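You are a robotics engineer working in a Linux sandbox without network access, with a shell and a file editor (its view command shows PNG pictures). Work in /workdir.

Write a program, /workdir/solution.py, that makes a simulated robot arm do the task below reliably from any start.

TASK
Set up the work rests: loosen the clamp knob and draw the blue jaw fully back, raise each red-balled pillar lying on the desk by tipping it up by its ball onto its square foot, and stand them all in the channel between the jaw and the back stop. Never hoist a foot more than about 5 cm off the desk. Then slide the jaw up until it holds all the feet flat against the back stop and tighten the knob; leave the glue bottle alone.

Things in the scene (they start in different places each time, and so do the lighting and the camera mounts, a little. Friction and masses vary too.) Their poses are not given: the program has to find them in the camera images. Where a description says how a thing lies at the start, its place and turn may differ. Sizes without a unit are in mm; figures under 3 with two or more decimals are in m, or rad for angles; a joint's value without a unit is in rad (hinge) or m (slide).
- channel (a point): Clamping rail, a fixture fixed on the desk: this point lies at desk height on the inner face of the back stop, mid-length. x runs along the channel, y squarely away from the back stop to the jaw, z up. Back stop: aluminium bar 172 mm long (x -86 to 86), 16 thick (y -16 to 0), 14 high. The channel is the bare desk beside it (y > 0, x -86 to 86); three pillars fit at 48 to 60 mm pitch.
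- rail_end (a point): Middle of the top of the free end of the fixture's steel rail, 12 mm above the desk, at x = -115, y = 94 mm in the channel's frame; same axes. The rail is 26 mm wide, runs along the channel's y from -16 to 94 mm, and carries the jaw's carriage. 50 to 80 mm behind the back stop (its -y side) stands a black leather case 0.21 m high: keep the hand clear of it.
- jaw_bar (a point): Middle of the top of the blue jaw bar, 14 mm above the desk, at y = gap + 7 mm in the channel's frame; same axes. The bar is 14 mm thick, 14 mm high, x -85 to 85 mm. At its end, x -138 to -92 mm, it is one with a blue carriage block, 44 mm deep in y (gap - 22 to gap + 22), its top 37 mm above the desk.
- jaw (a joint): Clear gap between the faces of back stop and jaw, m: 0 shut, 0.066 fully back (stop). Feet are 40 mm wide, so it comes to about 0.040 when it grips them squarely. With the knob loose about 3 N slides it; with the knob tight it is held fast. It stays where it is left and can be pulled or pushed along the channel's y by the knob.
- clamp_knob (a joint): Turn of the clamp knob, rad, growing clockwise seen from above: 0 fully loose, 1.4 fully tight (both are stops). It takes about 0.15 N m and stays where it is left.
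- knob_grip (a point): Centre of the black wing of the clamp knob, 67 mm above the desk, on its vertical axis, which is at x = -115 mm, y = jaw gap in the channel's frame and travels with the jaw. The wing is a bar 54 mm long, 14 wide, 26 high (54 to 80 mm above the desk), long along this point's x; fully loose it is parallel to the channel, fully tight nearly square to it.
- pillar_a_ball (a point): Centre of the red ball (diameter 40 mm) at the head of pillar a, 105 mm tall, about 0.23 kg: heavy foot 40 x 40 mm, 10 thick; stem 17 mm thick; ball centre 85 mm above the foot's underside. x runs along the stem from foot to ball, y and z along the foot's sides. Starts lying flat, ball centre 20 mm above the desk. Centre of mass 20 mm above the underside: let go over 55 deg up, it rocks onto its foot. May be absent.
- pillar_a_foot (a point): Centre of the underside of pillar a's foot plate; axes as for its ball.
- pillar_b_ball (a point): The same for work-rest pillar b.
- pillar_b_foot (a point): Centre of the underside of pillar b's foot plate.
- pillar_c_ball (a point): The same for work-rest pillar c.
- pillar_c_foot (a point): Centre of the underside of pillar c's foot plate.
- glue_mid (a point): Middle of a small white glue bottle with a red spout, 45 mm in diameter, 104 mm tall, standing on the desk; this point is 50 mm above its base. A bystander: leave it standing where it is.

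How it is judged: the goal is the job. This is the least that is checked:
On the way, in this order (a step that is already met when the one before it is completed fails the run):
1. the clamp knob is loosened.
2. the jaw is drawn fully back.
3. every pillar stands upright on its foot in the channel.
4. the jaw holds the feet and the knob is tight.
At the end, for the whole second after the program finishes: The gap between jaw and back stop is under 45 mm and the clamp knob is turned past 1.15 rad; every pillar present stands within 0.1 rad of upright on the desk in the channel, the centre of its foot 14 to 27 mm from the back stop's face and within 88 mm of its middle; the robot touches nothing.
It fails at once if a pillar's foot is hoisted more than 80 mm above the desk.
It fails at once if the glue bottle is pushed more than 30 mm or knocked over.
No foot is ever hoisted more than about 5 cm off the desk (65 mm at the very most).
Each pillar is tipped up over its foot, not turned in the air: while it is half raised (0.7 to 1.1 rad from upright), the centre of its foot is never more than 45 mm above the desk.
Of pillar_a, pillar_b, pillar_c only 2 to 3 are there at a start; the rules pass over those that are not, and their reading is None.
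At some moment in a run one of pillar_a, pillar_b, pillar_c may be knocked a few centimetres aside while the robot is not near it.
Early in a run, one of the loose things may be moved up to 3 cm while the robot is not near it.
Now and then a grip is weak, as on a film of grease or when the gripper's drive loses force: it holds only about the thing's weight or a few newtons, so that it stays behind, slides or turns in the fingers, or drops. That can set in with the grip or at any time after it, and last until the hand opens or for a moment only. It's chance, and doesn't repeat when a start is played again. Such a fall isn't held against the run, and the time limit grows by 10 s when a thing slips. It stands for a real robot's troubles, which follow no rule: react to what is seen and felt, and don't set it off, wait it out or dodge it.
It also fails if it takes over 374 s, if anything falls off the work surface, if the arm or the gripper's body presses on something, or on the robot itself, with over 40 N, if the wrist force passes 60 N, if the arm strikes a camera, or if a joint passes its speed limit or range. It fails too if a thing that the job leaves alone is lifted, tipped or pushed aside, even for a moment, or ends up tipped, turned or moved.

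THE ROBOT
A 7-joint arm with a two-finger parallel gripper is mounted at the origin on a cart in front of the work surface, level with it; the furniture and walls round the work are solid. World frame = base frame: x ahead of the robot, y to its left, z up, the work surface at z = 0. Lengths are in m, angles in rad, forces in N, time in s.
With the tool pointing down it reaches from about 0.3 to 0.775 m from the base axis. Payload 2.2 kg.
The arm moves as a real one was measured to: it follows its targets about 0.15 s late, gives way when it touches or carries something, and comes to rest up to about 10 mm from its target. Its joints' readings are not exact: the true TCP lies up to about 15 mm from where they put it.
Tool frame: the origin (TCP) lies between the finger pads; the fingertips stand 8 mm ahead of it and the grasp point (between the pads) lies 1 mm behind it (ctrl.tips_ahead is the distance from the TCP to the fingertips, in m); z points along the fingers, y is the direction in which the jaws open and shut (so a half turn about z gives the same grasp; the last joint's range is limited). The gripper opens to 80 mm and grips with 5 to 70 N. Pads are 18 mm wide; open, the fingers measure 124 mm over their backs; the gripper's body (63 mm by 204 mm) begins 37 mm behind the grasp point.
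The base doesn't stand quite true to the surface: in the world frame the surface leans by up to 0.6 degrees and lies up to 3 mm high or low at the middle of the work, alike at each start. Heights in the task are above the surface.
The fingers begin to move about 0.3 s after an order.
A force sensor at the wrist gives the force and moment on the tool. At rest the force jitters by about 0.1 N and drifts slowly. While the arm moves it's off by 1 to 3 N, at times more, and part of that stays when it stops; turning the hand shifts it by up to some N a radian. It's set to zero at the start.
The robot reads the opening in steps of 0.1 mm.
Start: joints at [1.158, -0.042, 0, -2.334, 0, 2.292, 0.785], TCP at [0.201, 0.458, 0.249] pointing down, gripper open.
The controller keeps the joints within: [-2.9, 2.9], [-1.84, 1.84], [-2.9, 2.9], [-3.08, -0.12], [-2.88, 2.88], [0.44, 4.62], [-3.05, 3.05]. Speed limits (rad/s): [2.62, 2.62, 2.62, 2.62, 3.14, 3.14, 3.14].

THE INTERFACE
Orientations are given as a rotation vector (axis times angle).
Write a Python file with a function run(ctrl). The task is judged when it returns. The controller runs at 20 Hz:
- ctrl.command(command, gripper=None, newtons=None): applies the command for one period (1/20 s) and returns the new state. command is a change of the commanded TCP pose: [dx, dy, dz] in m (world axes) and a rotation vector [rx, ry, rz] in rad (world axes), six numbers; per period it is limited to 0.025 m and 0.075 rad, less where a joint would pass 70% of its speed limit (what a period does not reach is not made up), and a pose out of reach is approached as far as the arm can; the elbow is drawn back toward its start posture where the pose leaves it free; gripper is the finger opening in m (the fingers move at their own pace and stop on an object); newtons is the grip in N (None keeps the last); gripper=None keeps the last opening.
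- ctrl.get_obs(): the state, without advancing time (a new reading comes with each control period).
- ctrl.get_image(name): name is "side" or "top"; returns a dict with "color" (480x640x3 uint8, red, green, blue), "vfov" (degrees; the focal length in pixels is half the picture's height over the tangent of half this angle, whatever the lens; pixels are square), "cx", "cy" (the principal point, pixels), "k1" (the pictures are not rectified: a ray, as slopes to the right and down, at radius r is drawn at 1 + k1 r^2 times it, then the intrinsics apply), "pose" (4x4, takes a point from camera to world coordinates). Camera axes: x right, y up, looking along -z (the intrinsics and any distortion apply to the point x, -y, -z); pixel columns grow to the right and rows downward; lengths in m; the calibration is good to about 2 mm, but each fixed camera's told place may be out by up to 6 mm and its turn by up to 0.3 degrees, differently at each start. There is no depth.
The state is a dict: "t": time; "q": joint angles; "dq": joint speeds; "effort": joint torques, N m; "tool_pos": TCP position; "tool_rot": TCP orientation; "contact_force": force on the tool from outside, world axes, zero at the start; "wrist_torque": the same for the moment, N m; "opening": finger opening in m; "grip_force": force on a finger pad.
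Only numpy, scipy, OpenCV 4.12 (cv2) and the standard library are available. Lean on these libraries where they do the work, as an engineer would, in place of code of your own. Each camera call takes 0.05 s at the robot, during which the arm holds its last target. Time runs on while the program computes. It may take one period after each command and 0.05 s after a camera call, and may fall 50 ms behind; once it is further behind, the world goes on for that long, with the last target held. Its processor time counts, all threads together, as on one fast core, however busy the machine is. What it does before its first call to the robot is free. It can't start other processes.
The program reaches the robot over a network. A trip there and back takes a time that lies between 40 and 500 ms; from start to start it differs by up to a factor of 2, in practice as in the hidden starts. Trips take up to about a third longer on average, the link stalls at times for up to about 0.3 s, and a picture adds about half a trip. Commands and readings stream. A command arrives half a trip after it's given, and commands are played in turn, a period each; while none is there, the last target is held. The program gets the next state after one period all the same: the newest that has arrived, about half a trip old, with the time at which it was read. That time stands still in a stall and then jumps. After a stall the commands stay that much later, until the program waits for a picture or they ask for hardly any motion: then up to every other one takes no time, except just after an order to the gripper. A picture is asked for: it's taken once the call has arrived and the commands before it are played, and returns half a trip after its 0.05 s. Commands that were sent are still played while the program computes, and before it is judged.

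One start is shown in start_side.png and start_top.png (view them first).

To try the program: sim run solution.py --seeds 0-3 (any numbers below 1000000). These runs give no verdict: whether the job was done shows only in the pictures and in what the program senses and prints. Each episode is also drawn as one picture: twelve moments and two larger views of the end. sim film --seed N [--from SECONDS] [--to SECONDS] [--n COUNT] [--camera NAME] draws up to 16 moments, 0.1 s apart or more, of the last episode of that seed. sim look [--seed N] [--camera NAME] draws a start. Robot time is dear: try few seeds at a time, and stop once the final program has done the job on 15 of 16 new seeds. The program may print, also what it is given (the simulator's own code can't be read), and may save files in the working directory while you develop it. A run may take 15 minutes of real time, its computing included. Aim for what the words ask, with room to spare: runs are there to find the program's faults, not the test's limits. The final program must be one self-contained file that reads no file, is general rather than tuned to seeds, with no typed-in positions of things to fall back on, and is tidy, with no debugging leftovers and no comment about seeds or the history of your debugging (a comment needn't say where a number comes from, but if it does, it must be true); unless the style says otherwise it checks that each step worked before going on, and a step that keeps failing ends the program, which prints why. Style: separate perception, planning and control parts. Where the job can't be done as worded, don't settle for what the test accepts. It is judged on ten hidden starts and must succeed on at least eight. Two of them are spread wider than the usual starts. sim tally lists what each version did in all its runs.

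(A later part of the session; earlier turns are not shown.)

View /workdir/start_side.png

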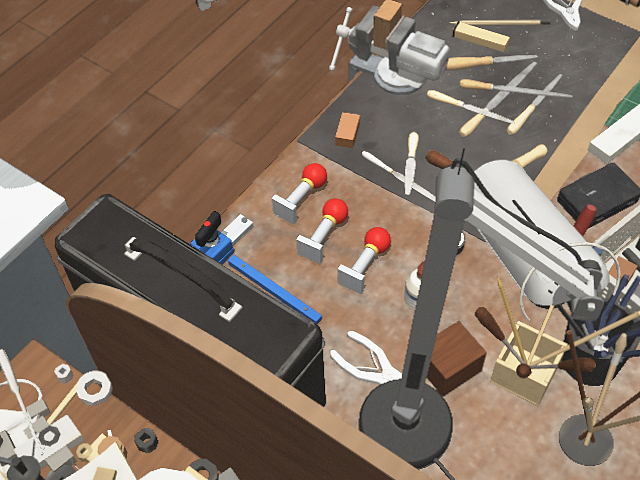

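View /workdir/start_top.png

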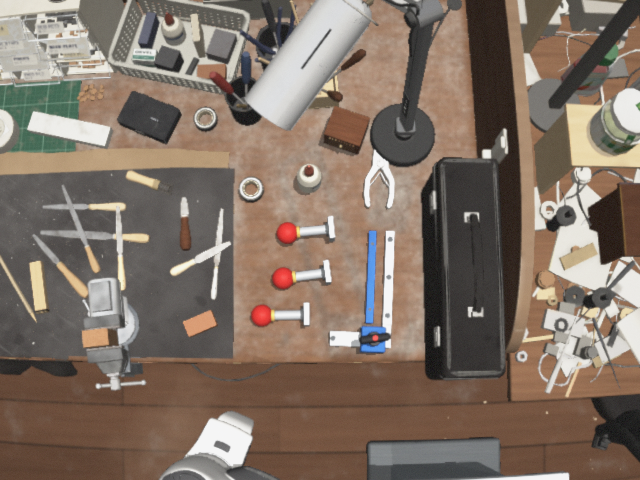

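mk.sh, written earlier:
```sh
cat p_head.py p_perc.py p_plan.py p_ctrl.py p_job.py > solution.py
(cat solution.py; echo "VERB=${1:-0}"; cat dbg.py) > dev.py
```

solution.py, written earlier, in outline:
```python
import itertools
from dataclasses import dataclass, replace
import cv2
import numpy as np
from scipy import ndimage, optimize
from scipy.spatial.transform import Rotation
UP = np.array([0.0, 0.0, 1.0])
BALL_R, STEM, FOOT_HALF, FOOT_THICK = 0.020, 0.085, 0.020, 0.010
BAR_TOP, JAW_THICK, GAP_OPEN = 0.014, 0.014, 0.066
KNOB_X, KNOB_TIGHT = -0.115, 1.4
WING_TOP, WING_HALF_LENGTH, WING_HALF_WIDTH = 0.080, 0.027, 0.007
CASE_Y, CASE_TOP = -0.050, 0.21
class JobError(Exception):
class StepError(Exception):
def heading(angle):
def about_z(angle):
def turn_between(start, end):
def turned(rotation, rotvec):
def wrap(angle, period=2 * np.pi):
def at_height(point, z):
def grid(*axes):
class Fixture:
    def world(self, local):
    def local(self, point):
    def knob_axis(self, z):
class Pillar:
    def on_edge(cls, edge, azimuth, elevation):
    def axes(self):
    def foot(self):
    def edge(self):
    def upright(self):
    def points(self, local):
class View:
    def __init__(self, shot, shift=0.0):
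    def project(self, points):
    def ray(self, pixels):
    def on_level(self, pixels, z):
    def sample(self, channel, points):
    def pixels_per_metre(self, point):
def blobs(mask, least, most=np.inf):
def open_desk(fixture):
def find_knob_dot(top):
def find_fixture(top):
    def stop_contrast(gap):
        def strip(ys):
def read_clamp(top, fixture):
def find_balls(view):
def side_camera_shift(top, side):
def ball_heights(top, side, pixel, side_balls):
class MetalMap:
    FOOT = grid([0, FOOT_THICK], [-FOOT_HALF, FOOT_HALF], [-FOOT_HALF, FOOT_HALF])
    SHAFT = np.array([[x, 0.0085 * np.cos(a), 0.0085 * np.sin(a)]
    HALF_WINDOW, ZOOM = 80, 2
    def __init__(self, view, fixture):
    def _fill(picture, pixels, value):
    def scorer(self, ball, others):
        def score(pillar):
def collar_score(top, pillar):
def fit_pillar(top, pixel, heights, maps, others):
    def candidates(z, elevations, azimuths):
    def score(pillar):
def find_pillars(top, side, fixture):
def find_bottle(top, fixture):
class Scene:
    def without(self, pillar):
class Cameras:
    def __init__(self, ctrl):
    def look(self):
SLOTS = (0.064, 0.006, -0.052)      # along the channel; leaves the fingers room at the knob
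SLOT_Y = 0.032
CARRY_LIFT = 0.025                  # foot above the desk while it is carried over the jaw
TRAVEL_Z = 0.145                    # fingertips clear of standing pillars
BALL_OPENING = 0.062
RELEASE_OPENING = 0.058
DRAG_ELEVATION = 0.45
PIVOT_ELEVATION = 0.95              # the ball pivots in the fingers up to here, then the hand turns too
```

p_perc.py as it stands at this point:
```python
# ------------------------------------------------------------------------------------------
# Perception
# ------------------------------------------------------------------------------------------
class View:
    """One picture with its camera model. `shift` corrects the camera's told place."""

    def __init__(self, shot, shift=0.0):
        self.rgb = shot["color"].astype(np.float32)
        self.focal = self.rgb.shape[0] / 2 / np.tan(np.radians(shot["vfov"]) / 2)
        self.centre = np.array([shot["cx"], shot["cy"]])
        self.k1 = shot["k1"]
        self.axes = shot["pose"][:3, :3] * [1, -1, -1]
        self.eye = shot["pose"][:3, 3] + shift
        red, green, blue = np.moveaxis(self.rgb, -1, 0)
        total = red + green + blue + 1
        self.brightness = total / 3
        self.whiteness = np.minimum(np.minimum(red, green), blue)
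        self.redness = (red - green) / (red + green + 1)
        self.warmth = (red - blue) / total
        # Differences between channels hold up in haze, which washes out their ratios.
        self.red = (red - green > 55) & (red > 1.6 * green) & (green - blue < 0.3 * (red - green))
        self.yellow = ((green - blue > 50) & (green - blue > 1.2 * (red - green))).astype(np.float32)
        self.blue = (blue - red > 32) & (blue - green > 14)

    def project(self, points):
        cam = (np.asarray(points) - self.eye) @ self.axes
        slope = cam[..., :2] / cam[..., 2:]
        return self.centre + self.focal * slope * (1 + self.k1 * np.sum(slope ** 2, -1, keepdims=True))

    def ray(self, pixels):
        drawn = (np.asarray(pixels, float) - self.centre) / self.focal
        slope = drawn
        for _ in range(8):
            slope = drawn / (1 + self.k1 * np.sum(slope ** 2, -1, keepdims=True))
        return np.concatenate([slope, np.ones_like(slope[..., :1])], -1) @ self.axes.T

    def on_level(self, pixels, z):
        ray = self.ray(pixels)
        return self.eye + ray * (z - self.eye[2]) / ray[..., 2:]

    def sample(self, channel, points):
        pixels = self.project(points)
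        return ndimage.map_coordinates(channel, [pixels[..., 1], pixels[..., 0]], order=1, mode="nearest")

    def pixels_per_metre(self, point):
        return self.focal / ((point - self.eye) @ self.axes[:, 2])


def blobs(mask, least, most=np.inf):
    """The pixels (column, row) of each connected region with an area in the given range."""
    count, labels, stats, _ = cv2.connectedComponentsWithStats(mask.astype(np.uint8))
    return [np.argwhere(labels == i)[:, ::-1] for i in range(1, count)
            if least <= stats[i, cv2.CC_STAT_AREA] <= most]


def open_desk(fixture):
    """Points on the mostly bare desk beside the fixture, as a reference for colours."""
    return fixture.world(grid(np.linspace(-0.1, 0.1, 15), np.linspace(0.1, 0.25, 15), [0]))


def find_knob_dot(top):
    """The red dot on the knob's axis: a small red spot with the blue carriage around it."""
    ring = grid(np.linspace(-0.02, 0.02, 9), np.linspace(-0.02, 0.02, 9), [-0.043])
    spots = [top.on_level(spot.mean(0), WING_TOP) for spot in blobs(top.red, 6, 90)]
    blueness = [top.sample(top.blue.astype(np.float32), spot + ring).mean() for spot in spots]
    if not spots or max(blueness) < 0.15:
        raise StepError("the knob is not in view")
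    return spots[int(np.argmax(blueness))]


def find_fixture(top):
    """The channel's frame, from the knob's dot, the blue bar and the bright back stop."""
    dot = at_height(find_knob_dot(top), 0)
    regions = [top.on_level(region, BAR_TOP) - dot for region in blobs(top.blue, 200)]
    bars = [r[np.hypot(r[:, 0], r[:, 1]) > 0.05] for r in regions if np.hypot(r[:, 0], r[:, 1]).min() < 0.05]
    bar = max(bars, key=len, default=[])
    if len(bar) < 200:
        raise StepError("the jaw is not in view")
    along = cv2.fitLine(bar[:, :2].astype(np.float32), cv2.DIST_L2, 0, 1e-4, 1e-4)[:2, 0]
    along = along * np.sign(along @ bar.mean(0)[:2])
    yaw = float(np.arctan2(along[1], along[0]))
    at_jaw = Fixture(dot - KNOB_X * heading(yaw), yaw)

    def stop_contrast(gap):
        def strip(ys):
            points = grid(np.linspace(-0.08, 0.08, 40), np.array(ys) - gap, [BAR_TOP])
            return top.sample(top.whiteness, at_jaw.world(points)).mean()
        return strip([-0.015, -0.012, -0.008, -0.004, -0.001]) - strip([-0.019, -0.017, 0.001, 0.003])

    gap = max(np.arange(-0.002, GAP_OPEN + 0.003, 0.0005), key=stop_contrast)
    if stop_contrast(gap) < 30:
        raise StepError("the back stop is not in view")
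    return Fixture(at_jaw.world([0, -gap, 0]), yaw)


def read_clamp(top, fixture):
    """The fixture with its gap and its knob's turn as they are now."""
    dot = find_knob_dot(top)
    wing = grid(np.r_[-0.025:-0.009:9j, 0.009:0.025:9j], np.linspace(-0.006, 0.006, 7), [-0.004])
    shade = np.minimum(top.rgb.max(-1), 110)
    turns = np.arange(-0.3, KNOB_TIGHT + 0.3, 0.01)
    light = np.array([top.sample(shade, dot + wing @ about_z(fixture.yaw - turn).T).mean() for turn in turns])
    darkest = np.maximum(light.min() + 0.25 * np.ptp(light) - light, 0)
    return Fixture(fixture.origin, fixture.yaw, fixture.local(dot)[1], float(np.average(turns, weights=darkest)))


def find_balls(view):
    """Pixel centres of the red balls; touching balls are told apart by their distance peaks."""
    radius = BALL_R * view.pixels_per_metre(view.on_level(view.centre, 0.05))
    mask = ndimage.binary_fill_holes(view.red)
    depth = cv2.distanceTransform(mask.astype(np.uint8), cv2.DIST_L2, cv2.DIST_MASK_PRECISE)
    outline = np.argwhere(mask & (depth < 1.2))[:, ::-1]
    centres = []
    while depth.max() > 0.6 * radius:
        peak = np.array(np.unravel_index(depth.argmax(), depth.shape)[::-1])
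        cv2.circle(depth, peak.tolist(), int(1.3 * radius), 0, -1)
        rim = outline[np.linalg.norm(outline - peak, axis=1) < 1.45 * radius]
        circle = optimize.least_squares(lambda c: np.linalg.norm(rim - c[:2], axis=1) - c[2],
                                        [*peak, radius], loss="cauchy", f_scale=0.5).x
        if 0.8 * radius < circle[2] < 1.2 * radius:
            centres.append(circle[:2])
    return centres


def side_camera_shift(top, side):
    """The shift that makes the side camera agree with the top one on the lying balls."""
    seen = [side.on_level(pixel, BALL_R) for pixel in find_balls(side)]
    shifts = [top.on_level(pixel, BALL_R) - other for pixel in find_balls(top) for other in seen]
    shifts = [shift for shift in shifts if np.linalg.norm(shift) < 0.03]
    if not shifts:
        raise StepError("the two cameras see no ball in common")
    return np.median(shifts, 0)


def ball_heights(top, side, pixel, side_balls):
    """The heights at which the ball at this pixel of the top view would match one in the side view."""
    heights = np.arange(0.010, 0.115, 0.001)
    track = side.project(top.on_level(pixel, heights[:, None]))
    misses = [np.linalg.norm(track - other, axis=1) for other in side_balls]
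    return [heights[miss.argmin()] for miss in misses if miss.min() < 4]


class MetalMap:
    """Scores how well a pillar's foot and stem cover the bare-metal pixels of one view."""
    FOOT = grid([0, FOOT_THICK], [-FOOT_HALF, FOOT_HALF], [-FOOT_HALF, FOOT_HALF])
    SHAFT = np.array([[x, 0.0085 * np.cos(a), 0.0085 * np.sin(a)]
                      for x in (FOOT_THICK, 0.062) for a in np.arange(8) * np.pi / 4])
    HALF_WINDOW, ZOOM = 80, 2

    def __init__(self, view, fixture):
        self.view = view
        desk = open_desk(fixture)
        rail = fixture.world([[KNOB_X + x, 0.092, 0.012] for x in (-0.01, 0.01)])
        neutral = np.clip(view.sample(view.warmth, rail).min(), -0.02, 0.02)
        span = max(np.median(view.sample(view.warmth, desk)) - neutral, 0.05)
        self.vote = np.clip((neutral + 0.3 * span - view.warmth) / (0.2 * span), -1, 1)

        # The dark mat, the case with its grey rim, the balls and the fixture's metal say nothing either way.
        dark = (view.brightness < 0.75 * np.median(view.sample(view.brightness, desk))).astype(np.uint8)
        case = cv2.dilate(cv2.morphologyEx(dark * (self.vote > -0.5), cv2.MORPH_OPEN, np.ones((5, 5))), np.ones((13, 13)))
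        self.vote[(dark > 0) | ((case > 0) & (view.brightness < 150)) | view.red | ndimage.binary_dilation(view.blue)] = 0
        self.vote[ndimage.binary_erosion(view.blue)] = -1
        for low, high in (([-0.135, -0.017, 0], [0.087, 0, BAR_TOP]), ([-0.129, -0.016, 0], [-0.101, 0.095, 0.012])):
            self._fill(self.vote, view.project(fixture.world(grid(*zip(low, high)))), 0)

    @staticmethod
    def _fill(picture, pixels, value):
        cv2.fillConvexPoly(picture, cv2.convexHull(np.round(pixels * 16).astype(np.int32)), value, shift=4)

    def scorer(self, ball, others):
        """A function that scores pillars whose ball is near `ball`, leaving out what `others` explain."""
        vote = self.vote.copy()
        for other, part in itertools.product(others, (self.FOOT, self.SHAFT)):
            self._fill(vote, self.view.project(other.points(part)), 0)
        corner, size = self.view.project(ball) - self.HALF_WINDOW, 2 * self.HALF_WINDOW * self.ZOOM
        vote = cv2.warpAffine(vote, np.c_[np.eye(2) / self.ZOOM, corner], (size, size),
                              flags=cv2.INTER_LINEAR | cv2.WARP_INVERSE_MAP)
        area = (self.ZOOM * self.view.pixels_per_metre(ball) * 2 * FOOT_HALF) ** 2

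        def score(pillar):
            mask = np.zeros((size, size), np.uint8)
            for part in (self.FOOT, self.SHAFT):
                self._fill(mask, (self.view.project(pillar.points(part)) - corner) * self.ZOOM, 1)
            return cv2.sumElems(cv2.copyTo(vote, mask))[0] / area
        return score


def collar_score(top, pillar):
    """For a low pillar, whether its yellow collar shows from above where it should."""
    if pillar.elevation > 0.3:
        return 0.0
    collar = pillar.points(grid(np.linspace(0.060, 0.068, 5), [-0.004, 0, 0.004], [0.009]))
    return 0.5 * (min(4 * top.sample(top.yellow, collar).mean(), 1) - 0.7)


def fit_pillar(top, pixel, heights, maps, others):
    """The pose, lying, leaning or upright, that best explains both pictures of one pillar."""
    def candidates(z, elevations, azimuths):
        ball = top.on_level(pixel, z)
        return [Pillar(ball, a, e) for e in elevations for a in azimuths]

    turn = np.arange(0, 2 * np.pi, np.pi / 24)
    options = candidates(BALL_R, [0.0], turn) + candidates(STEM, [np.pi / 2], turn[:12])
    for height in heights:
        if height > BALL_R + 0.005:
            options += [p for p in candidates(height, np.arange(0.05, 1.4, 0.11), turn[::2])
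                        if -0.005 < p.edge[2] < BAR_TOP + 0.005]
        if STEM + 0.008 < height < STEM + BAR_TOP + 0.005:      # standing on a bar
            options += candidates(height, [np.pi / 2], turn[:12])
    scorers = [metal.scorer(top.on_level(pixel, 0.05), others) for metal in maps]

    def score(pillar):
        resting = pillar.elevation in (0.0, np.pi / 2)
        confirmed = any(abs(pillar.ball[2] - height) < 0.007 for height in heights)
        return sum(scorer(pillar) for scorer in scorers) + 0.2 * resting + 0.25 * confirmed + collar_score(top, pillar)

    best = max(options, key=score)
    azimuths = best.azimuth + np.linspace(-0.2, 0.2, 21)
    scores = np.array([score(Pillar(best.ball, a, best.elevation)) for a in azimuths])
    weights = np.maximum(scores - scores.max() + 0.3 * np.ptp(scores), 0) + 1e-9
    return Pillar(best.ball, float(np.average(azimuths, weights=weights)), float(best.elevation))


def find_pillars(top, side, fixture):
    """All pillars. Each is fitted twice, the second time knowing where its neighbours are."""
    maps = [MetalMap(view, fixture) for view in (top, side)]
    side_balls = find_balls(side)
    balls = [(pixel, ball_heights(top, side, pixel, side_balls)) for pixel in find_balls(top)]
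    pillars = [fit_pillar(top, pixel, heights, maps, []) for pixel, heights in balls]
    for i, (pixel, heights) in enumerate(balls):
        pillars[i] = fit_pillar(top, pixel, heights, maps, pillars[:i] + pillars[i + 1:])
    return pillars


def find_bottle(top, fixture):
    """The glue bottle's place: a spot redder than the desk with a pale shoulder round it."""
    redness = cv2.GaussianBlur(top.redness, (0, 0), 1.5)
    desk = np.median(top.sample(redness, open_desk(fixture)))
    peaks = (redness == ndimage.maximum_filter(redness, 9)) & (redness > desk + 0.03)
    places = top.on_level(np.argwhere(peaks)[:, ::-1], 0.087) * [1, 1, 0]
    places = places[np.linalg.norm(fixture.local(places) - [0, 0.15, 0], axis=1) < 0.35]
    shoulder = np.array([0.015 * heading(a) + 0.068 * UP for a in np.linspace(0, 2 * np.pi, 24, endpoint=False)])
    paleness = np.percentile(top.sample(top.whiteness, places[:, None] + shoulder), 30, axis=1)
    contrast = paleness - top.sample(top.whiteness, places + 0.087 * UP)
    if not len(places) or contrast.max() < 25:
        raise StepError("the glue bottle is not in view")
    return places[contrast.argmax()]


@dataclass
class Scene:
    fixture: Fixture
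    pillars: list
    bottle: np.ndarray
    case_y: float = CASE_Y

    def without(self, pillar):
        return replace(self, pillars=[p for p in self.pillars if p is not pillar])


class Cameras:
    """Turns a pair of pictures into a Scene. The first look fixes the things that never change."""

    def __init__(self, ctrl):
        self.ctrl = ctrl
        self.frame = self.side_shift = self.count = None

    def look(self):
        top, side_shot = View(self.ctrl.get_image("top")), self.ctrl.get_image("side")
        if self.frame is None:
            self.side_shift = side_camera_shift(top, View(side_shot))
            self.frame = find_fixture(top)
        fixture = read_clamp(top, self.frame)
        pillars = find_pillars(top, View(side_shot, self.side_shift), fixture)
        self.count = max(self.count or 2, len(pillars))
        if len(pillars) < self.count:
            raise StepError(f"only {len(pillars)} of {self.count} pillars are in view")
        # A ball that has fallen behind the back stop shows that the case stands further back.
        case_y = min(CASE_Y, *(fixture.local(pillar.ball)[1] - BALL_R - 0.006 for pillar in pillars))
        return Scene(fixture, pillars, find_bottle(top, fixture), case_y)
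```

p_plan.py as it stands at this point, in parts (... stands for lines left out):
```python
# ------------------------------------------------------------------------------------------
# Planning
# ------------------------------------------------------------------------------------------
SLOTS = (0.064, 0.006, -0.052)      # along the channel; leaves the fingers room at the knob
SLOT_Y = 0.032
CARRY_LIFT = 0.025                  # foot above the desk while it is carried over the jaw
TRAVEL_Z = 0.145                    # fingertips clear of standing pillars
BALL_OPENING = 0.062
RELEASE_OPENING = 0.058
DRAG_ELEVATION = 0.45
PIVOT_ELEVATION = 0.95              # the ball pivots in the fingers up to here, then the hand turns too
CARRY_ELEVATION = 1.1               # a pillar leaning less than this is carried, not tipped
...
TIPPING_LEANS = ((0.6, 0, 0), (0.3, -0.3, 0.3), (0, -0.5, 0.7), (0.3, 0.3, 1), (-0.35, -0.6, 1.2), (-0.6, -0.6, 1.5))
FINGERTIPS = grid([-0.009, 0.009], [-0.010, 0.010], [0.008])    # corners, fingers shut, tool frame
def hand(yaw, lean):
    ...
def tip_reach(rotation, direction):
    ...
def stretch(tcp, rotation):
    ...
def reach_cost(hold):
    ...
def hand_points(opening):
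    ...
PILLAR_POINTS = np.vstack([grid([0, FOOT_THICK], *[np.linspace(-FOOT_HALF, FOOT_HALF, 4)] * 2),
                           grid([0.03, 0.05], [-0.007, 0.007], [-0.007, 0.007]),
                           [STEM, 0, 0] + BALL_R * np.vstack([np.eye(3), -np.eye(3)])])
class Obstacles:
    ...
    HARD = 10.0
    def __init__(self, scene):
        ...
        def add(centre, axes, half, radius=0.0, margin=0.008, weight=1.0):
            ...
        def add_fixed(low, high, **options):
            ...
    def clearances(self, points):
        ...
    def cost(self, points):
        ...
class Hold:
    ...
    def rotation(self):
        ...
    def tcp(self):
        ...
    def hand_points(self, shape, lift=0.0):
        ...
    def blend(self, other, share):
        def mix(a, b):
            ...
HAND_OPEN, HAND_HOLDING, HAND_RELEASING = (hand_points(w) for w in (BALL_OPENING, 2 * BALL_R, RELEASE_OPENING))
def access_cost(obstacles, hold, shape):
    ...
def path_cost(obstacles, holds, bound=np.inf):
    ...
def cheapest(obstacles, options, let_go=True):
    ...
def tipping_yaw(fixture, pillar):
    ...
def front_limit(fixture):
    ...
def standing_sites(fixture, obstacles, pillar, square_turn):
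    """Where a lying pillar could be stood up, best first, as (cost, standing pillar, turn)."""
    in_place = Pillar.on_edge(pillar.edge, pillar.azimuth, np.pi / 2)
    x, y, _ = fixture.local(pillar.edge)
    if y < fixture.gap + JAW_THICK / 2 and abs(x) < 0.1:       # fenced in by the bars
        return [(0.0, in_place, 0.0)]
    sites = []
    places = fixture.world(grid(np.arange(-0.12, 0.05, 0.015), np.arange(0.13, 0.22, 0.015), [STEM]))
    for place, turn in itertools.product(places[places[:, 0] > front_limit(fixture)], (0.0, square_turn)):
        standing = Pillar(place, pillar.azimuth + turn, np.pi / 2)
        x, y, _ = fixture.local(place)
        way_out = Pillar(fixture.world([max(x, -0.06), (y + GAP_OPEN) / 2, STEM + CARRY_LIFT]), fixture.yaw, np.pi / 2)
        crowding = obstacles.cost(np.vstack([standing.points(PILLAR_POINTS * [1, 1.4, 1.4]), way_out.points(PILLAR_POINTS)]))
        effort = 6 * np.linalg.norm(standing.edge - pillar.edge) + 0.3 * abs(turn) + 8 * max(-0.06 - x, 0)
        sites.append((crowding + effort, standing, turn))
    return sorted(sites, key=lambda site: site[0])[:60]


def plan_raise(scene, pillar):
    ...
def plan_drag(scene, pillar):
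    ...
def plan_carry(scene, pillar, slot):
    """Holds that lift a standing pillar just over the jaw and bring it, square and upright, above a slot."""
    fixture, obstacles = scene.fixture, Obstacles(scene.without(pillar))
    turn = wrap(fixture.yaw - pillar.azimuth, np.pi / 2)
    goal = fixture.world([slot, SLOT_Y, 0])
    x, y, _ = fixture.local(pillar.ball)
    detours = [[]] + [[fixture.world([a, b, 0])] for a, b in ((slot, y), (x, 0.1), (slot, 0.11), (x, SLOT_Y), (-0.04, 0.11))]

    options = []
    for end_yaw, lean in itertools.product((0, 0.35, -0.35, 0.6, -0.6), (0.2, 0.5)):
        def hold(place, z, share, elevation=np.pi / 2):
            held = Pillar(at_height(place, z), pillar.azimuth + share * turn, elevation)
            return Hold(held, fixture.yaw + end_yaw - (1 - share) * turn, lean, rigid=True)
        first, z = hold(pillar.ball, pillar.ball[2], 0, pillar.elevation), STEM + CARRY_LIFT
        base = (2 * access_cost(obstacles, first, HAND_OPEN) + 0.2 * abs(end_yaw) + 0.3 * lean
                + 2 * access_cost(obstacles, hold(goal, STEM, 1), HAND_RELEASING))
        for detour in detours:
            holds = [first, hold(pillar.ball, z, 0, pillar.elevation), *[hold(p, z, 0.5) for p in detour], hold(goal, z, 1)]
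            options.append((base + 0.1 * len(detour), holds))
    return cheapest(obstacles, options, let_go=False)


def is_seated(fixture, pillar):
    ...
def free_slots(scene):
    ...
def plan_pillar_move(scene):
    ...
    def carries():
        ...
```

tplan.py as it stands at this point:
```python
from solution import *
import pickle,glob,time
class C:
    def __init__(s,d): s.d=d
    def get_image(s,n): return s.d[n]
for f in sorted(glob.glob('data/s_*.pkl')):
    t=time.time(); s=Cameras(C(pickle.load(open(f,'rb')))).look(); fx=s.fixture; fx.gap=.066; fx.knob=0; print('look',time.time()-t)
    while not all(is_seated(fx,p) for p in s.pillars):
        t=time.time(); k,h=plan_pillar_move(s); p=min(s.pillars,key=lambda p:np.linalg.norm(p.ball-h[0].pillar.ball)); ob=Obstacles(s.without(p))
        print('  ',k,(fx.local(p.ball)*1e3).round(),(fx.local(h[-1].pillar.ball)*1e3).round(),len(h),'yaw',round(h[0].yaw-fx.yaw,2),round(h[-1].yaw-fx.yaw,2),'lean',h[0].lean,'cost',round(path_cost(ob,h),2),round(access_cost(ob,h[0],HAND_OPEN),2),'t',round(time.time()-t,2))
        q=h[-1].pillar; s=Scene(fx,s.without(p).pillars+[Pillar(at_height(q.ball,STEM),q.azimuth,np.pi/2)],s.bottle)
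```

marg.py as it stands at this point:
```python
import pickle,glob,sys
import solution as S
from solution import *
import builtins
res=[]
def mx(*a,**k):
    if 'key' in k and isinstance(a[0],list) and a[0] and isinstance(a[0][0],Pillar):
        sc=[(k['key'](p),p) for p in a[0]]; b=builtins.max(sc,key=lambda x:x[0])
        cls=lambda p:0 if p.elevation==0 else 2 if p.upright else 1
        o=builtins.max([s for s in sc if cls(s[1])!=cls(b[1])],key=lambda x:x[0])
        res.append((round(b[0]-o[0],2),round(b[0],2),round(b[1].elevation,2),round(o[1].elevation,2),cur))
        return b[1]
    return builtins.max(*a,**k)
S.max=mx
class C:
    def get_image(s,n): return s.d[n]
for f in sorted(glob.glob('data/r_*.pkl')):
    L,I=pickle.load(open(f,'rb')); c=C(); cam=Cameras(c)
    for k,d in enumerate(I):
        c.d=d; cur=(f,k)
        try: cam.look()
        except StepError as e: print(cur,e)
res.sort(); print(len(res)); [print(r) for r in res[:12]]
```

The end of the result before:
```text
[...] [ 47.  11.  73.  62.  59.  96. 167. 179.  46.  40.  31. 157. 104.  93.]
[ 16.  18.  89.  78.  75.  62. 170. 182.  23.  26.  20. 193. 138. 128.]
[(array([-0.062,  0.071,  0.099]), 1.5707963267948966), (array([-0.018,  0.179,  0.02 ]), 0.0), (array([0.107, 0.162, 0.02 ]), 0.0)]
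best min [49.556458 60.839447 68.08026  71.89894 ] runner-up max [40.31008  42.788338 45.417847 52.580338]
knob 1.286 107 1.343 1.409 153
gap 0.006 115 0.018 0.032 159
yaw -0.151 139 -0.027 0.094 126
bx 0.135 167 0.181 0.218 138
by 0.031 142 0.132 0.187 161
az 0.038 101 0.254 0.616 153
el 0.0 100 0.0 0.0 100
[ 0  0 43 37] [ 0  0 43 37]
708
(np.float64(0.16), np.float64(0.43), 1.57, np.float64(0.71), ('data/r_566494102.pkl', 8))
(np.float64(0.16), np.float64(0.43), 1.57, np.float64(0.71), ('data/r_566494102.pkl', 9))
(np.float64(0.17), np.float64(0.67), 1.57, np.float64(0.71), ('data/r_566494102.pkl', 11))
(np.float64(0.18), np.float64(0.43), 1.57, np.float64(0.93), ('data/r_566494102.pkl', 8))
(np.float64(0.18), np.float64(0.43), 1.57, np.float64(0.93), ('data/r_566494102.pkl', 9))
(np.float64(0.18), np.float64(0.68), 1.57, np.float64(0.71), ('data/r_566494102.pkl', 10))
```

```bash
cd /workdir; python3 - <<'E'
def sub(s,a,b):
    assert a in s,a
    return s.replace(a,b)
def cut(s,a,b,new):
    i=s.index(a); j=s.index(b,i); return s[:i]+new+s[j:]
s=open('p_perc.py').read()
s=cut(s,"    balls = [(pixel, ball_heights","def find_bottle",'''
    def fit(pixel, others):
        unexplained = [ball for ball in side_balls if all(np.linalg.norm(side.project(p.ball) - ball) > 4 for p in others)]
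        return fit_pillar(top, pixel, ball_heights(top, side, pixel, unexplained), maps, others)

    pixels = find_balls(top)
    pillars = [fit(pixel, []) for pixel in pixels]
    for i, pixel in enumerate(pixels):
        pillars[i] = fit(pixel, pillars[:i] + pillars[i + 1:])
    return pillars


''')
s=sub(s,"    peaks = (redness == ndimage.maximum_filter(redness, 9)) & (redness > desk + 0.03)","    peaks = (redness == ndimage.maximum_filter(redness, 15)) & (redness > desk + 0.045)")
open('p_perc.py','w').write(s)
s=open('p_plan.py').read()
s=cut(s,"SLOTS = ","CARRY_LIFT","""# Slots in the channel, x: y. They leave the fingers room at the knob and, being staggered, between the balls.
SLOTS = {0.064: 0.030, 0.006: 0.033, -0.052: 0.036}
""")
s=s.replace("SLOT_Y","SLOTS[slot]").replace("SLOTS[-1]","min(SLOTS)").replace("SLOTS[0]","max(SLOTS)")
s=sub(s,"(0, 0.35, -0.35, 0.6, -0.6), (0.2, 0.5))","(0, 0.35, -0.35, 0.6, -0.6, 0.74), (0.2, 0.45, 0.65))")
open('p_plan.py','w').write(s)
E
sed -i 's/SLOTS\[:2\]/list(SLOTS)[:2]/' tk.py; sh mk.sh 0; python3 - <<'E'
from solution import *
import pickle,glob,inspect
d=pickle.load(open(sorted(glob.glob('data/s_*.pkl'))[1],'rb')); R=[]
src=inspect.getsource(find_bottle).replace("return places[contrast.argmax()]","return np.sort(contrast)[-2:]"); exec(src)
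for n in range(100,180):
    top=View({**d['top'],'color':cv2.imread(f'looks/top_{n}.png')[...,::-1]}); R.append(find_bottle(top,find_fixture(top)))
for f in glob.glob('data/r_*.pkl'):
    I=pickle.load(open(f,'rb'))[1]; fx=find_fixture(View(I[0]['top']))
    R+=[find_bottle(View(i['top']),fx) for i in I]
R=np.array(R); print('best min',np.sort(R[:,1])[:4],'runner-up max',np.sort(R[:,0])[-4:],np.sort(R[:,1]-R[:,0])[:3])
E
python3 marg.py | sed -n 6,10p; python3 tplan.py | grep -v look | head -16; sim run dev.py --seeds 6,8,11,12 | grep -v -E "offset|^    .* s: (feel|loosen|draw|raise|carry|close|tighten)$" | cut -c1-200
```

```text
best min [49.556458 60.839447 68.08026  68.1011  ] runner-up max [40.31008  40.36548  42.788338 43.438034] [16.091942 24.649406 39.704124]
708
(np.float64(0.16), np.float64(0.43), 1.57, np.float64(0.71), ('data/r_566494102.pkl', 8))
(np.float64(0.16), np.float64(0.43), 1.57, np.float64(0.71), ('data/r_566494102.pkl', 9))
(np.float64(0.17), np.float64(0.67), 1.57, np.float64(0.71), ('data/r_566494102.pkl', 11))
(np.float64(0.18), np.float64(0.43), 1.57, np.float64(0.93), ('data/r_566494102.pkl', 8))
   raise [ 47. 205.  20.] [ 15. 130.  85.] 4 yaw -0.32 -0.32 lean 0.3 cost 0.0 0.0 t 0.33
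   carry [ 15. 130.  85.] [ 64.  30. 110.] 3 yaw -0.32 0.0 lean 0.2 cost 0.0 0.0 t 0.02
   raise [-46. 237.  20.] [-30. 130.  85.] 4 yaw 0.19 0.19 lean 0.6 cost 0.0 0.7 t 0.23
   carry [-30. 130.  85.] [  6.  33. 110.] 3 yaw 0.79 0.6 lean 0.45 cost 0.0 0.0 t 0.02
   raise [-115.  233.   20.] [-60. 130.  85.] 4 yaw -0.01 -0.01 lean 0.6 cost 0.0 0.0 t 0.12
   carry [-60. 130.  85.] [-52.  36. 110.] 3 yaw 0.73 0.74 lean 0.65 cost 0.0 0.0 t 0.02
   raise [ 16. 168.  20.] [ 15. 130.  85.] 4 yaw 0.05 0.05 lean 0.6 cost 0.0 0.23 t 0.22
   carry [ 15. 130.  85.] [ 64.  30. 110.] 3 yaw -0.3 -0.35 lean 0.2 cost 0.0 0.0 t 0.02
   raise [-53. 160.  20.] [-45. 130.  85.] 4 yaw 0.01 0.01 lean 0.6 cost 0.0 0.0 t 0.11
   carry [-45. 130.  85.] [  6.  33. 110.] 3 yaw 0.61 0.6 lean 0.45 cost 0.0 0.0 t 0.02
   raise [ 28. 173.  20.] [ 45. 130.  85.] 4 yaw 0.49 0.49 lean 0.3 cost 0.0 0.19 t 0.13
   carry [ 45. 130.  85.] [ 64.  30. 110.] 3 yaw 0.49 0.0 lean 0.2 cost 0.0 0.0 t 0.02
   drag [-75. 156.  20.] [-74. 184.  27.] 2 yaw 0.52 0.52 lean 0.6 cost 0.16 0.0 t 0.12
   carry [-74. 184.  85.] [  6.  33. 110.] 3 yaw 0.77 0.6 lean 0.45 cost 0.0 0.0 t 0.03
   raise [-101.  214.   20.] [-60. 130.  85.] 4 yaw 0.41 0.41 lean 0.6 cost 0.0 0.0 t 0.23
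   carry [-60. 130.  85.] [ 64.  30. 110.] 4 yaw 0.41 0.0 lean 0.2 cost 0.06 0.0 t 0.06
seed 6: ran (209.65 s, 6.67 s of it while the program computed)
  peaks (forces smoothed over 0.04 s; joint_speed as a share of its limit): {'wrist_N': 23.02, 'joint_speed': 0.35}
  printed:
      look gap 30.0 knob 1.34 [-47.0, 223.0, 20.0] az 1.61 el 0.00 | [-118.0, 240.0, 20.0] az 1.56 el 0.00 | [33.0, 177.0, 20.0] az 1.26 el 0.00 | bottle [168.0, 129.0]
      look gap 30.0 knob 1.34 [-46.0, 223.0, 20.0] az 1.60 el 0.00 | [-117.0, 240.0, 20.0] az 1.56 el 0.00 | [48.0, 250.0, 20.0] az 1.23 el 0.00 | bottle [168.0, 129.0]
      look gap 0.5 knob 0.01 [-47.0, 223.0, 20.0] az 1.61 el 0.00 | [-117.0, 240.0, 20.0] az 1.56 el 0.00 | [48.0, 250.0, 20.0] az 1.23 el 0.00 | bottle [168.0, 129.0]
      look gap 66.4 knob 0.00 [-46.0, 223.0, 20.0] az 1.60 el 0.00 | [-117.0, 240.0, 20.0] az 1.56 el 0.00 | [48.0, 250.0, 20.0] az 1.24 el 0.00 | bottle [168.0, 129.0]
      plan raise [-117.0, 240.0, 20.0] -> [-105.0, 130.0, 85.0] n 4 yaw -0.01 -0.01 lean 0.6 cpu 0.3
      look gap 66.4 knob 0.00 [-103.0, 132.0, 85.0] az -0.03 el 1.57 | [-47.0, 223.0, 20.0] az 1.61 el 0.00 | [48.0, 250.0, 20.0] az 1.24 el 0.00 | bottle [168.0, 129.0]
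      plan carry [-103.0, 132.0, 85.0] -> [64.0, 30.0, 110.0] n 3 yaw -0.03 0.0 lean 0.2 cpu 0.1
      look gap 66.4 knob 0.00 [64.0, 31.0, 85.0] az -0.01 el 1.57 | [-47.0, 223.0, 20.0] az 1.70 el 0.00 | [48.0, 250.0, 20.0] az 1.24 el 0.00 | bottle [168.0, 129.0]
      plan raise [-47.0, 223.0, 20.0] -> [-30.0, 130.0, 85.0] n 4 yaw 0.13 0.13 lean 0.6 cpu 0.2
      look gap 66.4 knob 0.00 [-29.0, 129.0, 85.0] az 0.14 el 1.57 | [64.0, 31.0, 85.0] az -0.01 el 1.57 | [49.0, 249.0, 20.0] az 1.23 el 0.00 | bottle [168.0, 129.0]
      plan carry [-29.0, 129.0, 85.0] -> [6.0, 33.0, 110.0] n 3 yaw 0.74 0.6 lean 0.45 cpu 0.0
      look gap 66.4 knob 0.00 [5.0, 34.0, 85.0] az -0.01 el 1.57 | [64.0, 31.0, 85.0] az 0.00 el 1.57 | [49.0, 249.0, 20.0] az 1.22 el 0.00 | bottle [168.0, 129.0]
      plan raise [49.0, 249.0, 20.0] -> [15.0, 145.0, 85.0] n 4 yaw -0.35 -0.35 lean 0.0 cpu 0.1
      look gap 66.4 knob 0.01 [5.0, 34.0, 85.0] az -0.00 el 1.57 | [16.0, 146.0, 85.0] az -0.39 el 1.57 | [64.0, 31.0, 85.0] az -0.01 el 1.57 | bottle [168.0, 129.0]
      plan carry [16.0, 146.0, 85.0] -> [-52.0, 36.0, 110.0] n 3 yaw 0.35 0.74 lean 0.65 cpu 0.0
      look gap 66.4 knob 0.00 [5.0, 34.0, 85.0] az -0.00 el 1.57 | [64.0, 31.0, 85.0] az -0.01 el 1.57 | [-50.0, 34.0, 85.0] az 0.03 el 1.57 | bottle [168.0, 129.0]
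      look gap 40.2 knob 0.02 [5.0, 20.0, 85.0] az 0.02 el 1.57 | [-49.0, 20.0, 85.0] az 0.05 el 1.57 | [64.0, 20.0, 85.0] az 0.01 el 1.57 | bottle [168.0, 129.0]
      look gap 40.1 knob 1.37 [5.0, 20.0, 85.0] az 0.02 el 1.57 | [-49.0, 20.0, 85.0] az 0.02 el 1.57 | [64.0, 20.0, 85.0] az 0.03 el 1.57 | bottle [168.0, 129.0]
    Done: the pillars stand clamped in the channel.
    /workdir/data/r_166909298.pkl
seed 8: ran (228.83 s, 7.27 s of it while the program computed)
  peaks (forces smoothed over 0.04 s; joint_speed as a share of its limit): {'wrist_N': 22.95, 'joint_speed': 0.37}
  printed:
      look gap 26.0 knob 1.33 [-32.0, 212.0, 20.0] az 1.64 el 0.00 | [112.0, 154.0, 20.0] az 1.52 el 0.00 | [49.0, 209.0, 20.0] az 1.36 el 0.00 | bottle [207.0, 118.0]
      look gap 26.0 knob 1.33 [112.0, 154.0, 20.0] az 1.52 el 0.00 | [49.0, 209.0, 20.0] az 1.36 el 0.00 | [-25.0, 290.0, 20.0] az 1.71 el 0.00 | bottle [207.0, 118.0]
      look gap -0.3 knob 0.03 [112.0, 154.0, 20.0] az 1.52 el 0.00 | [49.0, 209.0, 20.0] az 1.36 el 0.00 | [-25.0, 290.0, 20.0] az 1.71 el 0.00 | bottle [205.0, 118.0]
      look gap 65.4 knob 0.00 [112.0, 154.0, 20.0] az 1.51 el 0.00 | [49.0, 209.0, 20.0] az 1.36 el 0.00 | [-25.0, 290.0, 20.0] az 1.71 el 0.00 | bottle [205.0, 118.0]
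      plan raise [-25.0, 290.0, 20.0] -> [-15.0, 190.0, 85.0] n 4 yaw 0.14 0.14 lean 0.6 cpu 0.2
      look gap 65.5 knob 0.00 [-12.0, 190.0, 85.0] az 0.12 el 1.57 | [112.0, 154.0, 20.0] az 1.51 el 0.00 | [49.0, 209.0, 20.0] az 1.36 el 0.00 | bottle [205.0, 118.0]
      plan carry [-12.0, 190.0, 85.0] -> [6.0, 33.0, 110.0] n 4 yaw 0.12 0.0 lean 0.2 cpu 0.0
      look gap 65.4 knob 0.00 [7.0, 32.0, 85.0] az -0.03 el 1.57 | [112.0, 154.0, 20.0] az 1.51 el 0.00 | [49.0, 209.0, 20.0] az 1.36 el 0.00 | bottle [207.0, 118.0]
      plan raise [49.0, 209.0, 20.0] -> [30.0, 130.0, 85.0] n 4 yaw -0.21 -0.21 lean 0.3 cpu 0.1
      look gap 65.4 knob 0.00 [30.0, 130.0, 85.0] az -0.19 el 1.57 | [7.0, 32.0, 85.0] az -0.03 el 1.57 | [112.0, 154.0, 20.0] az 1.51 el 0.00 | bottle [207.0, 118.0]
      plan carry [30.0, 130.0, 85.0] -> [-52.0, 36.0, 110.0] n 3 yaw 0.55 0.74 lean 0.65 cpu 0.0
      look gap 65.4 knob 0.00 [-50.0, 36.0, 85.0] az -0.00 el 1.57 | [7.0, 32.0, 85.0] az -0.03 el 1.57 | [112.0, 154.0, 20.0] az 1.52 el 0.00 | bottle [207.0, 118.0]
      plan drag [112.0, 154.0, 20.0] -> [82.0, 182.0, 27.0] n 2 yaw 0.3 0.3 lean 0.6 cpu 0.1
    135.8 s: drag
      look gap 65.4 knob 0.00 [-50.0, 36.0, 85.0] az -0.01 el 1.57 | [7.0, 32.0, 85.0] az -0.03 el 1.57 | [77.0, 178.0, 20.0] az 1.50 el 0.00 | bottle [205.0, 118.0]
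      plan raise [77.0, 178.0, 20.0] -> [45.0, 130.0, 85.0] n 4 yaw -0.07 -0.07 lean 0.3 cpu 0.1
      look gap 65.4 knob 0.00 [-50.0, 36.0, 85.0] az -0.01 el 1.57 | [48.0, 129.0, 85.0] az -0.07 el 1.57 | [7.0, 32.0, 85.0] az -0.03 el 1.57 | bottle [207.0, 118.0]
      plan carry [48.0, 129.0, 85.0] -> [64.0, 30.0, 110.0] n 3 yaw -0.67 -0.6 lean 0.45 cpu 0.0
      look gap 65.4 knob -0.00 [6.0, 32.0, 85.0] az -0.01 el 1.57 | [-50.0, 36.0, 85.0] az -0.00 el 1.57 | [60.0, 29.0, 85.0] az -0.00 el 1.57 | bottle [205.0, 118.0]
      look gap 39.3 knob 0.00 [6.0, 20.0, 85.0] az 0.02 el 1.57 | [-50.0, 20.0, 85.0] az 0.03 el 1.57 | [60.0, 20.0, 85.0] az 0.04 el 1.57 | bottle [207.0, 118.0]
      look gap 39.2 knob 1.39 [6.0, 20.0, 85.0] az 0.02 el 1.57 | [-50.0, 20.0, 85.0] az 0.02 el 1.57 | [60.0, 20.0, 85.0] az 0.04 el 1.57 | bottle [207.0, 118.0]
    Done: the pillars stand clamped in the channel.
    /workdir/data/r_184884838.pkl
seed 11: ran (173.51 s, 6.45 s of it while the program computed)
  peaks (forces smoothed over 0.04 s; joint_speed as a share of its limit): {'wrist_N': 27.31, 'joint_speed': 0.33}
  printed:
      look gap 9.0 knob 1.39 [-126.0, 197.0, 20.0] az 1.80 el 0.00 | [81.0, 207.0, 20.0] az 1.84 el 0.00 | [-31.0, 231.0, 20.0] az 1.67 el 0.00 | bottle [176.0, 193.0]
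      look gap 9.0 knob 1.39 [-126.0, 197.0, 20.0] az 1.80 el 0.00 | [81.0, 207.0, 20.0] az 1.84 el 0.00 | [-31.0, 231.0, 20.0] az 1.67 el 0.00 | bottle [176.0, 193.0]
      look gap -0.1 knob -0.01 [130.0, 225.0, 20.0] az 2.14 el 0.00 | [-126.0, 197.0, 20.0] az 1.80 el 0.00 | [-31.0, 231.0, 20.0] az 1.67 el 0.00 | bottle [178.0, 194.0]
      look gap 66.0 knob 0.02 [130.0, 225.0, 20.0] az 2.11 el 0.00 | [-127.0, 197.0, 20.0] az 1.80 el 0.00 | [-31.0, 231.0, 20.0] az 1.66 el 0.00 | bottle [178.0, 194.0]
      plan raise [-31.0, 231.0, 20.0] -> [-15.0, 130.0, 85.0] n 4 yaw 0.09 0.09 lean 0.6 cpu 0.3
      look gap 66.0 knob 0.03 [-13.0, 130.0, 85.0] az 0.10 el 1.57 | [130.0, 225.0, 20.0] az 2.11 el 0.00 | [-126.0, 197.0, 20.0] az 1.79 el 0.00 | bottle [178.0, 194.0]
      plan carry [-13.0, 130.0, 85.0] -> [64.0, 30.0, 110.0] n 3 yaw 0.1 0.0 lean 0.2 cpu 0.0
      look gap 65.8 knob 0.02 [62.0, 30.0, 85.0] az -0.04 el 1.57 | [130.0, 225.0, 20.0] az 2.11 el 0.00 | [-126.0, 197.0, 20.0] az 1.79 el 0.00 | bottle [178.0, 194.0]
      plan raise [-126.0, 197.0, 20.0] -> [-60.0, 130.0, 85.0] n 4 yaw 0.22 0.22 lean 0.6 cpu 0.1
      look gap 66.0 knob 0.02 [-59.0, 130.0, 85.0] az 0.24 el 1.57 | [62.0, 30.0, 85.0] az -0.03 el 1.57 | [130.0, 225.0, 20.0] az 2.11 el 0.00 | bottle [178.0, 194.0]
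      plan carry [-59.0, 130.0, 85.0] -> [6.0, 33.0, 110.0] n 3 yaw 0.84 0.6 lean 0.45 cpu 0.0
      look gap 66.0 knob 0.02 [62.0, 30.0, 85.0] az -0.04 el 1.57 | [2.0, 33.0, 85.0] az -0.01 el 1.57 | [130.0, 225.0, 20.0] az 2.11 el 0.00 | bottle [178.0, 194.0]
      plan drag [130.0, 225.0, 20.0] -> [71.0, 193.0, 27.0] n 2 yaw 0.89 0.89 lean 0.6 cpu 0.1
    129.8 s: drag
    136.4 s: drag failed: the fingers landed on something above the ball
      look gap 66.0 knob 0.02 [62.0, 30.0, 85.0] az -0.03 el 1.57 | [2.0, 33.0, 85.0] az -0.00 el 1.57 | [130.0, 225.0, 20.0] az 2.11 el 0.00 | bottle [178.0, 194.0]
      plan drag [130.0, 225.0, 20.0] -> [71.0, 193.0, 27.0] n 2 yaw 0.89 0.89 lean 0.6 cpu 0.1
    139.6 s: drag
    146.7 s: drag failed: the fingers landed on something above the ball
      look gap 66.0 knob 0.02 [62.0, 30.0, 85.0] az -0.03 el 1.57 | [2.0, 33.0, 85.0] az -0.01 el 1.57 | [130.0, 225.0, 20.0] az 2.11 el 0.00 | bottle [178.0, 194.0]
      plan drag [130.0, 225.0, 20.0] -> [71.0, 193.0, 27.0] n 2 yaw 0.89 0.89 lean 0.6 cpu 0.1
    149.9 s: drag
    157.1 s: drag failed: the fingers landed on something above the ball
      look gap 66.0 knob 0.02 [62.0, 30.0, 85.0] az -0.03 el 1.57 | [2.0, 33.0, 85.0] az -0.01 el 1.57 | [130.0, 225.0, 20.0] az 2.11 el 0.00 | bottle [178.0, 194.0]
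      plan drag [130.0, 225.0, 20.0] -> [71.0, 193.0, 27.0] n 2 yaw 0.89 0.89 lean 0.6 cpu 0.1
    160.3 s: drag
    167.4 s: drag failed: the fingers landed on something above the ball
      look gap 66.0 knob 0.02 [62.0, 30.0, 85.0] az -0.03 el 1.57 | [2.0, 33.0, 85.0] az -0.01 el 1.57 | [130.0, 225.0, 20.0] az 2.11 el 0.00 | bottle [178.0, 194.0]
      plan drag [130.0, 225.0, 20.0] -> [71.0, 193.0, 27.0] n 2 yaw 0.89 0.89 lean 0.6 cpu 0.1
    Stopped: the step 'drag' keeps failing: the fingers landed on something above the ball.
    /workdir/data/r_159238031.pkl
seed 12: ran (226.49 s, 7.22 s of it while the program computed)
  peaks (forces smoothed over 0.04 s; joint_speed as a share of its limit): {'wrist_N': 24.59, 'joint_speed': 0.39}
  printed:
      look gap 14.0 knob 1.31 [-60.0, 170.0, 20.0] az 2.00 el 0.00 | [-124.0, 190.0, 20.0] az 2.02 el 0.00 | [62.0, 175.0, 20.0] az 1.54 el 0.00 | bottle [186.0, 159.0]
      look gap 14.0 knob 1.30 [7.0, 187.0, 20.0] az 2.00 el 0.00 | [-124.0, 190.0, 20.0] az 2.02 el 0.00 | [78.0, 176.0, 20.0] az 1.43 el 0.00 | bottle [186.0, 159.0]
      look gap 0.0 knob 0.01 [7.0, 187.0, 20.0] az 2.00 el 0.00 | [-124.0, 190.0, 20.0] az 2.02 el 0.00 | [78.0, 176.0, 20.0] az 1.43 el 0.00 | bottle [186.0, 159.0]
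      look gap 65.9 knob 0.01 [7.0, 187.0, 20.0] az 2.00 el 0.00 | [-124.0, 190.0, 20.0] az 2.02 el 0.00 | [78.0, 176.0, 20.0] az 1.43 el 0.00 | bottle [186.0, 159.0]
      plan raise [-124.0, 190.0, 20.0] -> [-60.0, 130.0, 85.0] n 4 yaw 0.45 0.45 lean 0.6 cpu 0.3
      look gap 65.9 knob 0.01 [-61.0, 130.0, 85.0] az 0.42 el 1.57 | [7.0, 187.0, 20.0] az 2.00 el 0.00 | [78.0, 176.0, 20.0] az 1.43 el 0.00 | bottle [186.0, 159.0]
      plan carry [-61.0, 130.0, 85.0] -> [64.0, 30.0, 110.0] n 4 yaw 0.42 0.0 lean 0.2 cpu 0.0
      look gap 65.9 knob 0.01 [61.0, 31.0, 85.0] az -0.01 el 1.57 | [7.0, 187.0, 20.0] az 2.00 el 0.00 | [78.0, 176.0, 20.0] az 1.43 el 0.00 | bottle [186.0, 159.0]
      plan raise [7.0, 187.0, 20.0] -> [15.0, 130.0, 85.0] n 4 yaw 0.43 0.43 lean 0.6 cpu 0.1
      look gap 65.9 knob 0.01 [15.0, 130.0, 85.0] az 0.36 el 1.57 | [61.0, 31.0, 85.0] az -0.02 el 1.57 | [78.0, 176.0, 20.0] az 1.43 el 0.00 | bottle [186.0, 159.0]
      plan carry [15.0, 130.0, 85.0] -> [6.0, 33.0, 110.0] n 3 yaw 1.1 0.74 lean 0.65 cpu 0.0
      look gap 65.9 knob 0.01 [61.0, 31.0, 85.0] az -0.02 el 1.57 | [5.0, 31.0, 85.0] az 0.01 el 1.57 | [78.0, 176.0, 20.0] az 1.43 el 0.00 | bottle [186.0, 159.0]
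      plan drag [78.0, 176.0, 20.0] -> [17.0, 174.0, 27.0] n 2 yaw 0.51 0.51 lean 0.3 cpu 0.1
    133.4 s: drag
      look gap 66.0 knob 0.01 [61.0, 31.0, 85.0] az -0.02 el 1.57 | [5.0, 32.0, 85.0] az 0.02 el 1.57 | [16.0, 173.0, 20.0] az 1.41 el 0.00 | bottle [186.0, 159.0]
      plan raise [16.0, 173.0, 20.0] -> [-15.0, 130.0, 85.0] n 4 yaw -0.16 -0.16 lean 0.3 cpu 0.1
      look gap 66.0 knob 0.01 [61.0, 31.0, 85.0] az -0.02 el 1.57 | [5.0, 32.0, 85.0] az 0.03 el 1.57 | [-12.0, 130.0, 85.0] az -0.19 el 1.57 | bottle [186.0, 159.0]
      plan carry [-12.0, 130.0, 85.0] -> [-52.0, 36.0, 110.0] n 3 yaw 0.55 0.74 lean 0.65 cpu 0.0
      look gap 65.9 knob 0.01 [61.0, 31.0, 85.0] az -0.03 el 1.57 | [5.0, 32.0, 85.0] az 0.02 el 1.57 | [-52.0, 35.0, 85.0] az 0.01 el 1.57 | bottle [186.0, 159.0]
      look gap 39.9 knob 0.01 [-51.0, 20.0, 85.0] az 0.05 el 1.57 | [5.0, 20.0, 85.0] az 0.02 el 1.57 | [61.0, 20.0, 85.0] az -0.00 el 1.57 | bottle [186.0, 159.0]
      look gap 39.9 knob 1.37 [-51.0, 20.0, 85.0] az 0.02 el 1.57 | [5.0, 20.0, 85.0] az 0.02 el 1.57 | [61.0, 20.0, 85.0] az -0.01 el 1.57 | bottle [186.0, 159.0]
    Done: the pillars stand clamped in the channel.
    /workdir/data/r_176473067.pkl
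seed 6 drawn, picture: /workdir/pics/film_23_6.png
seed 8 drawn, picture: /workdir/pics/film_23_8.png
seed 11 drawn, picture: /workdir/pics/film_23_11.png
seed 12 drawn, picture: /workdir/pics/film_23_12.png
4 run
```

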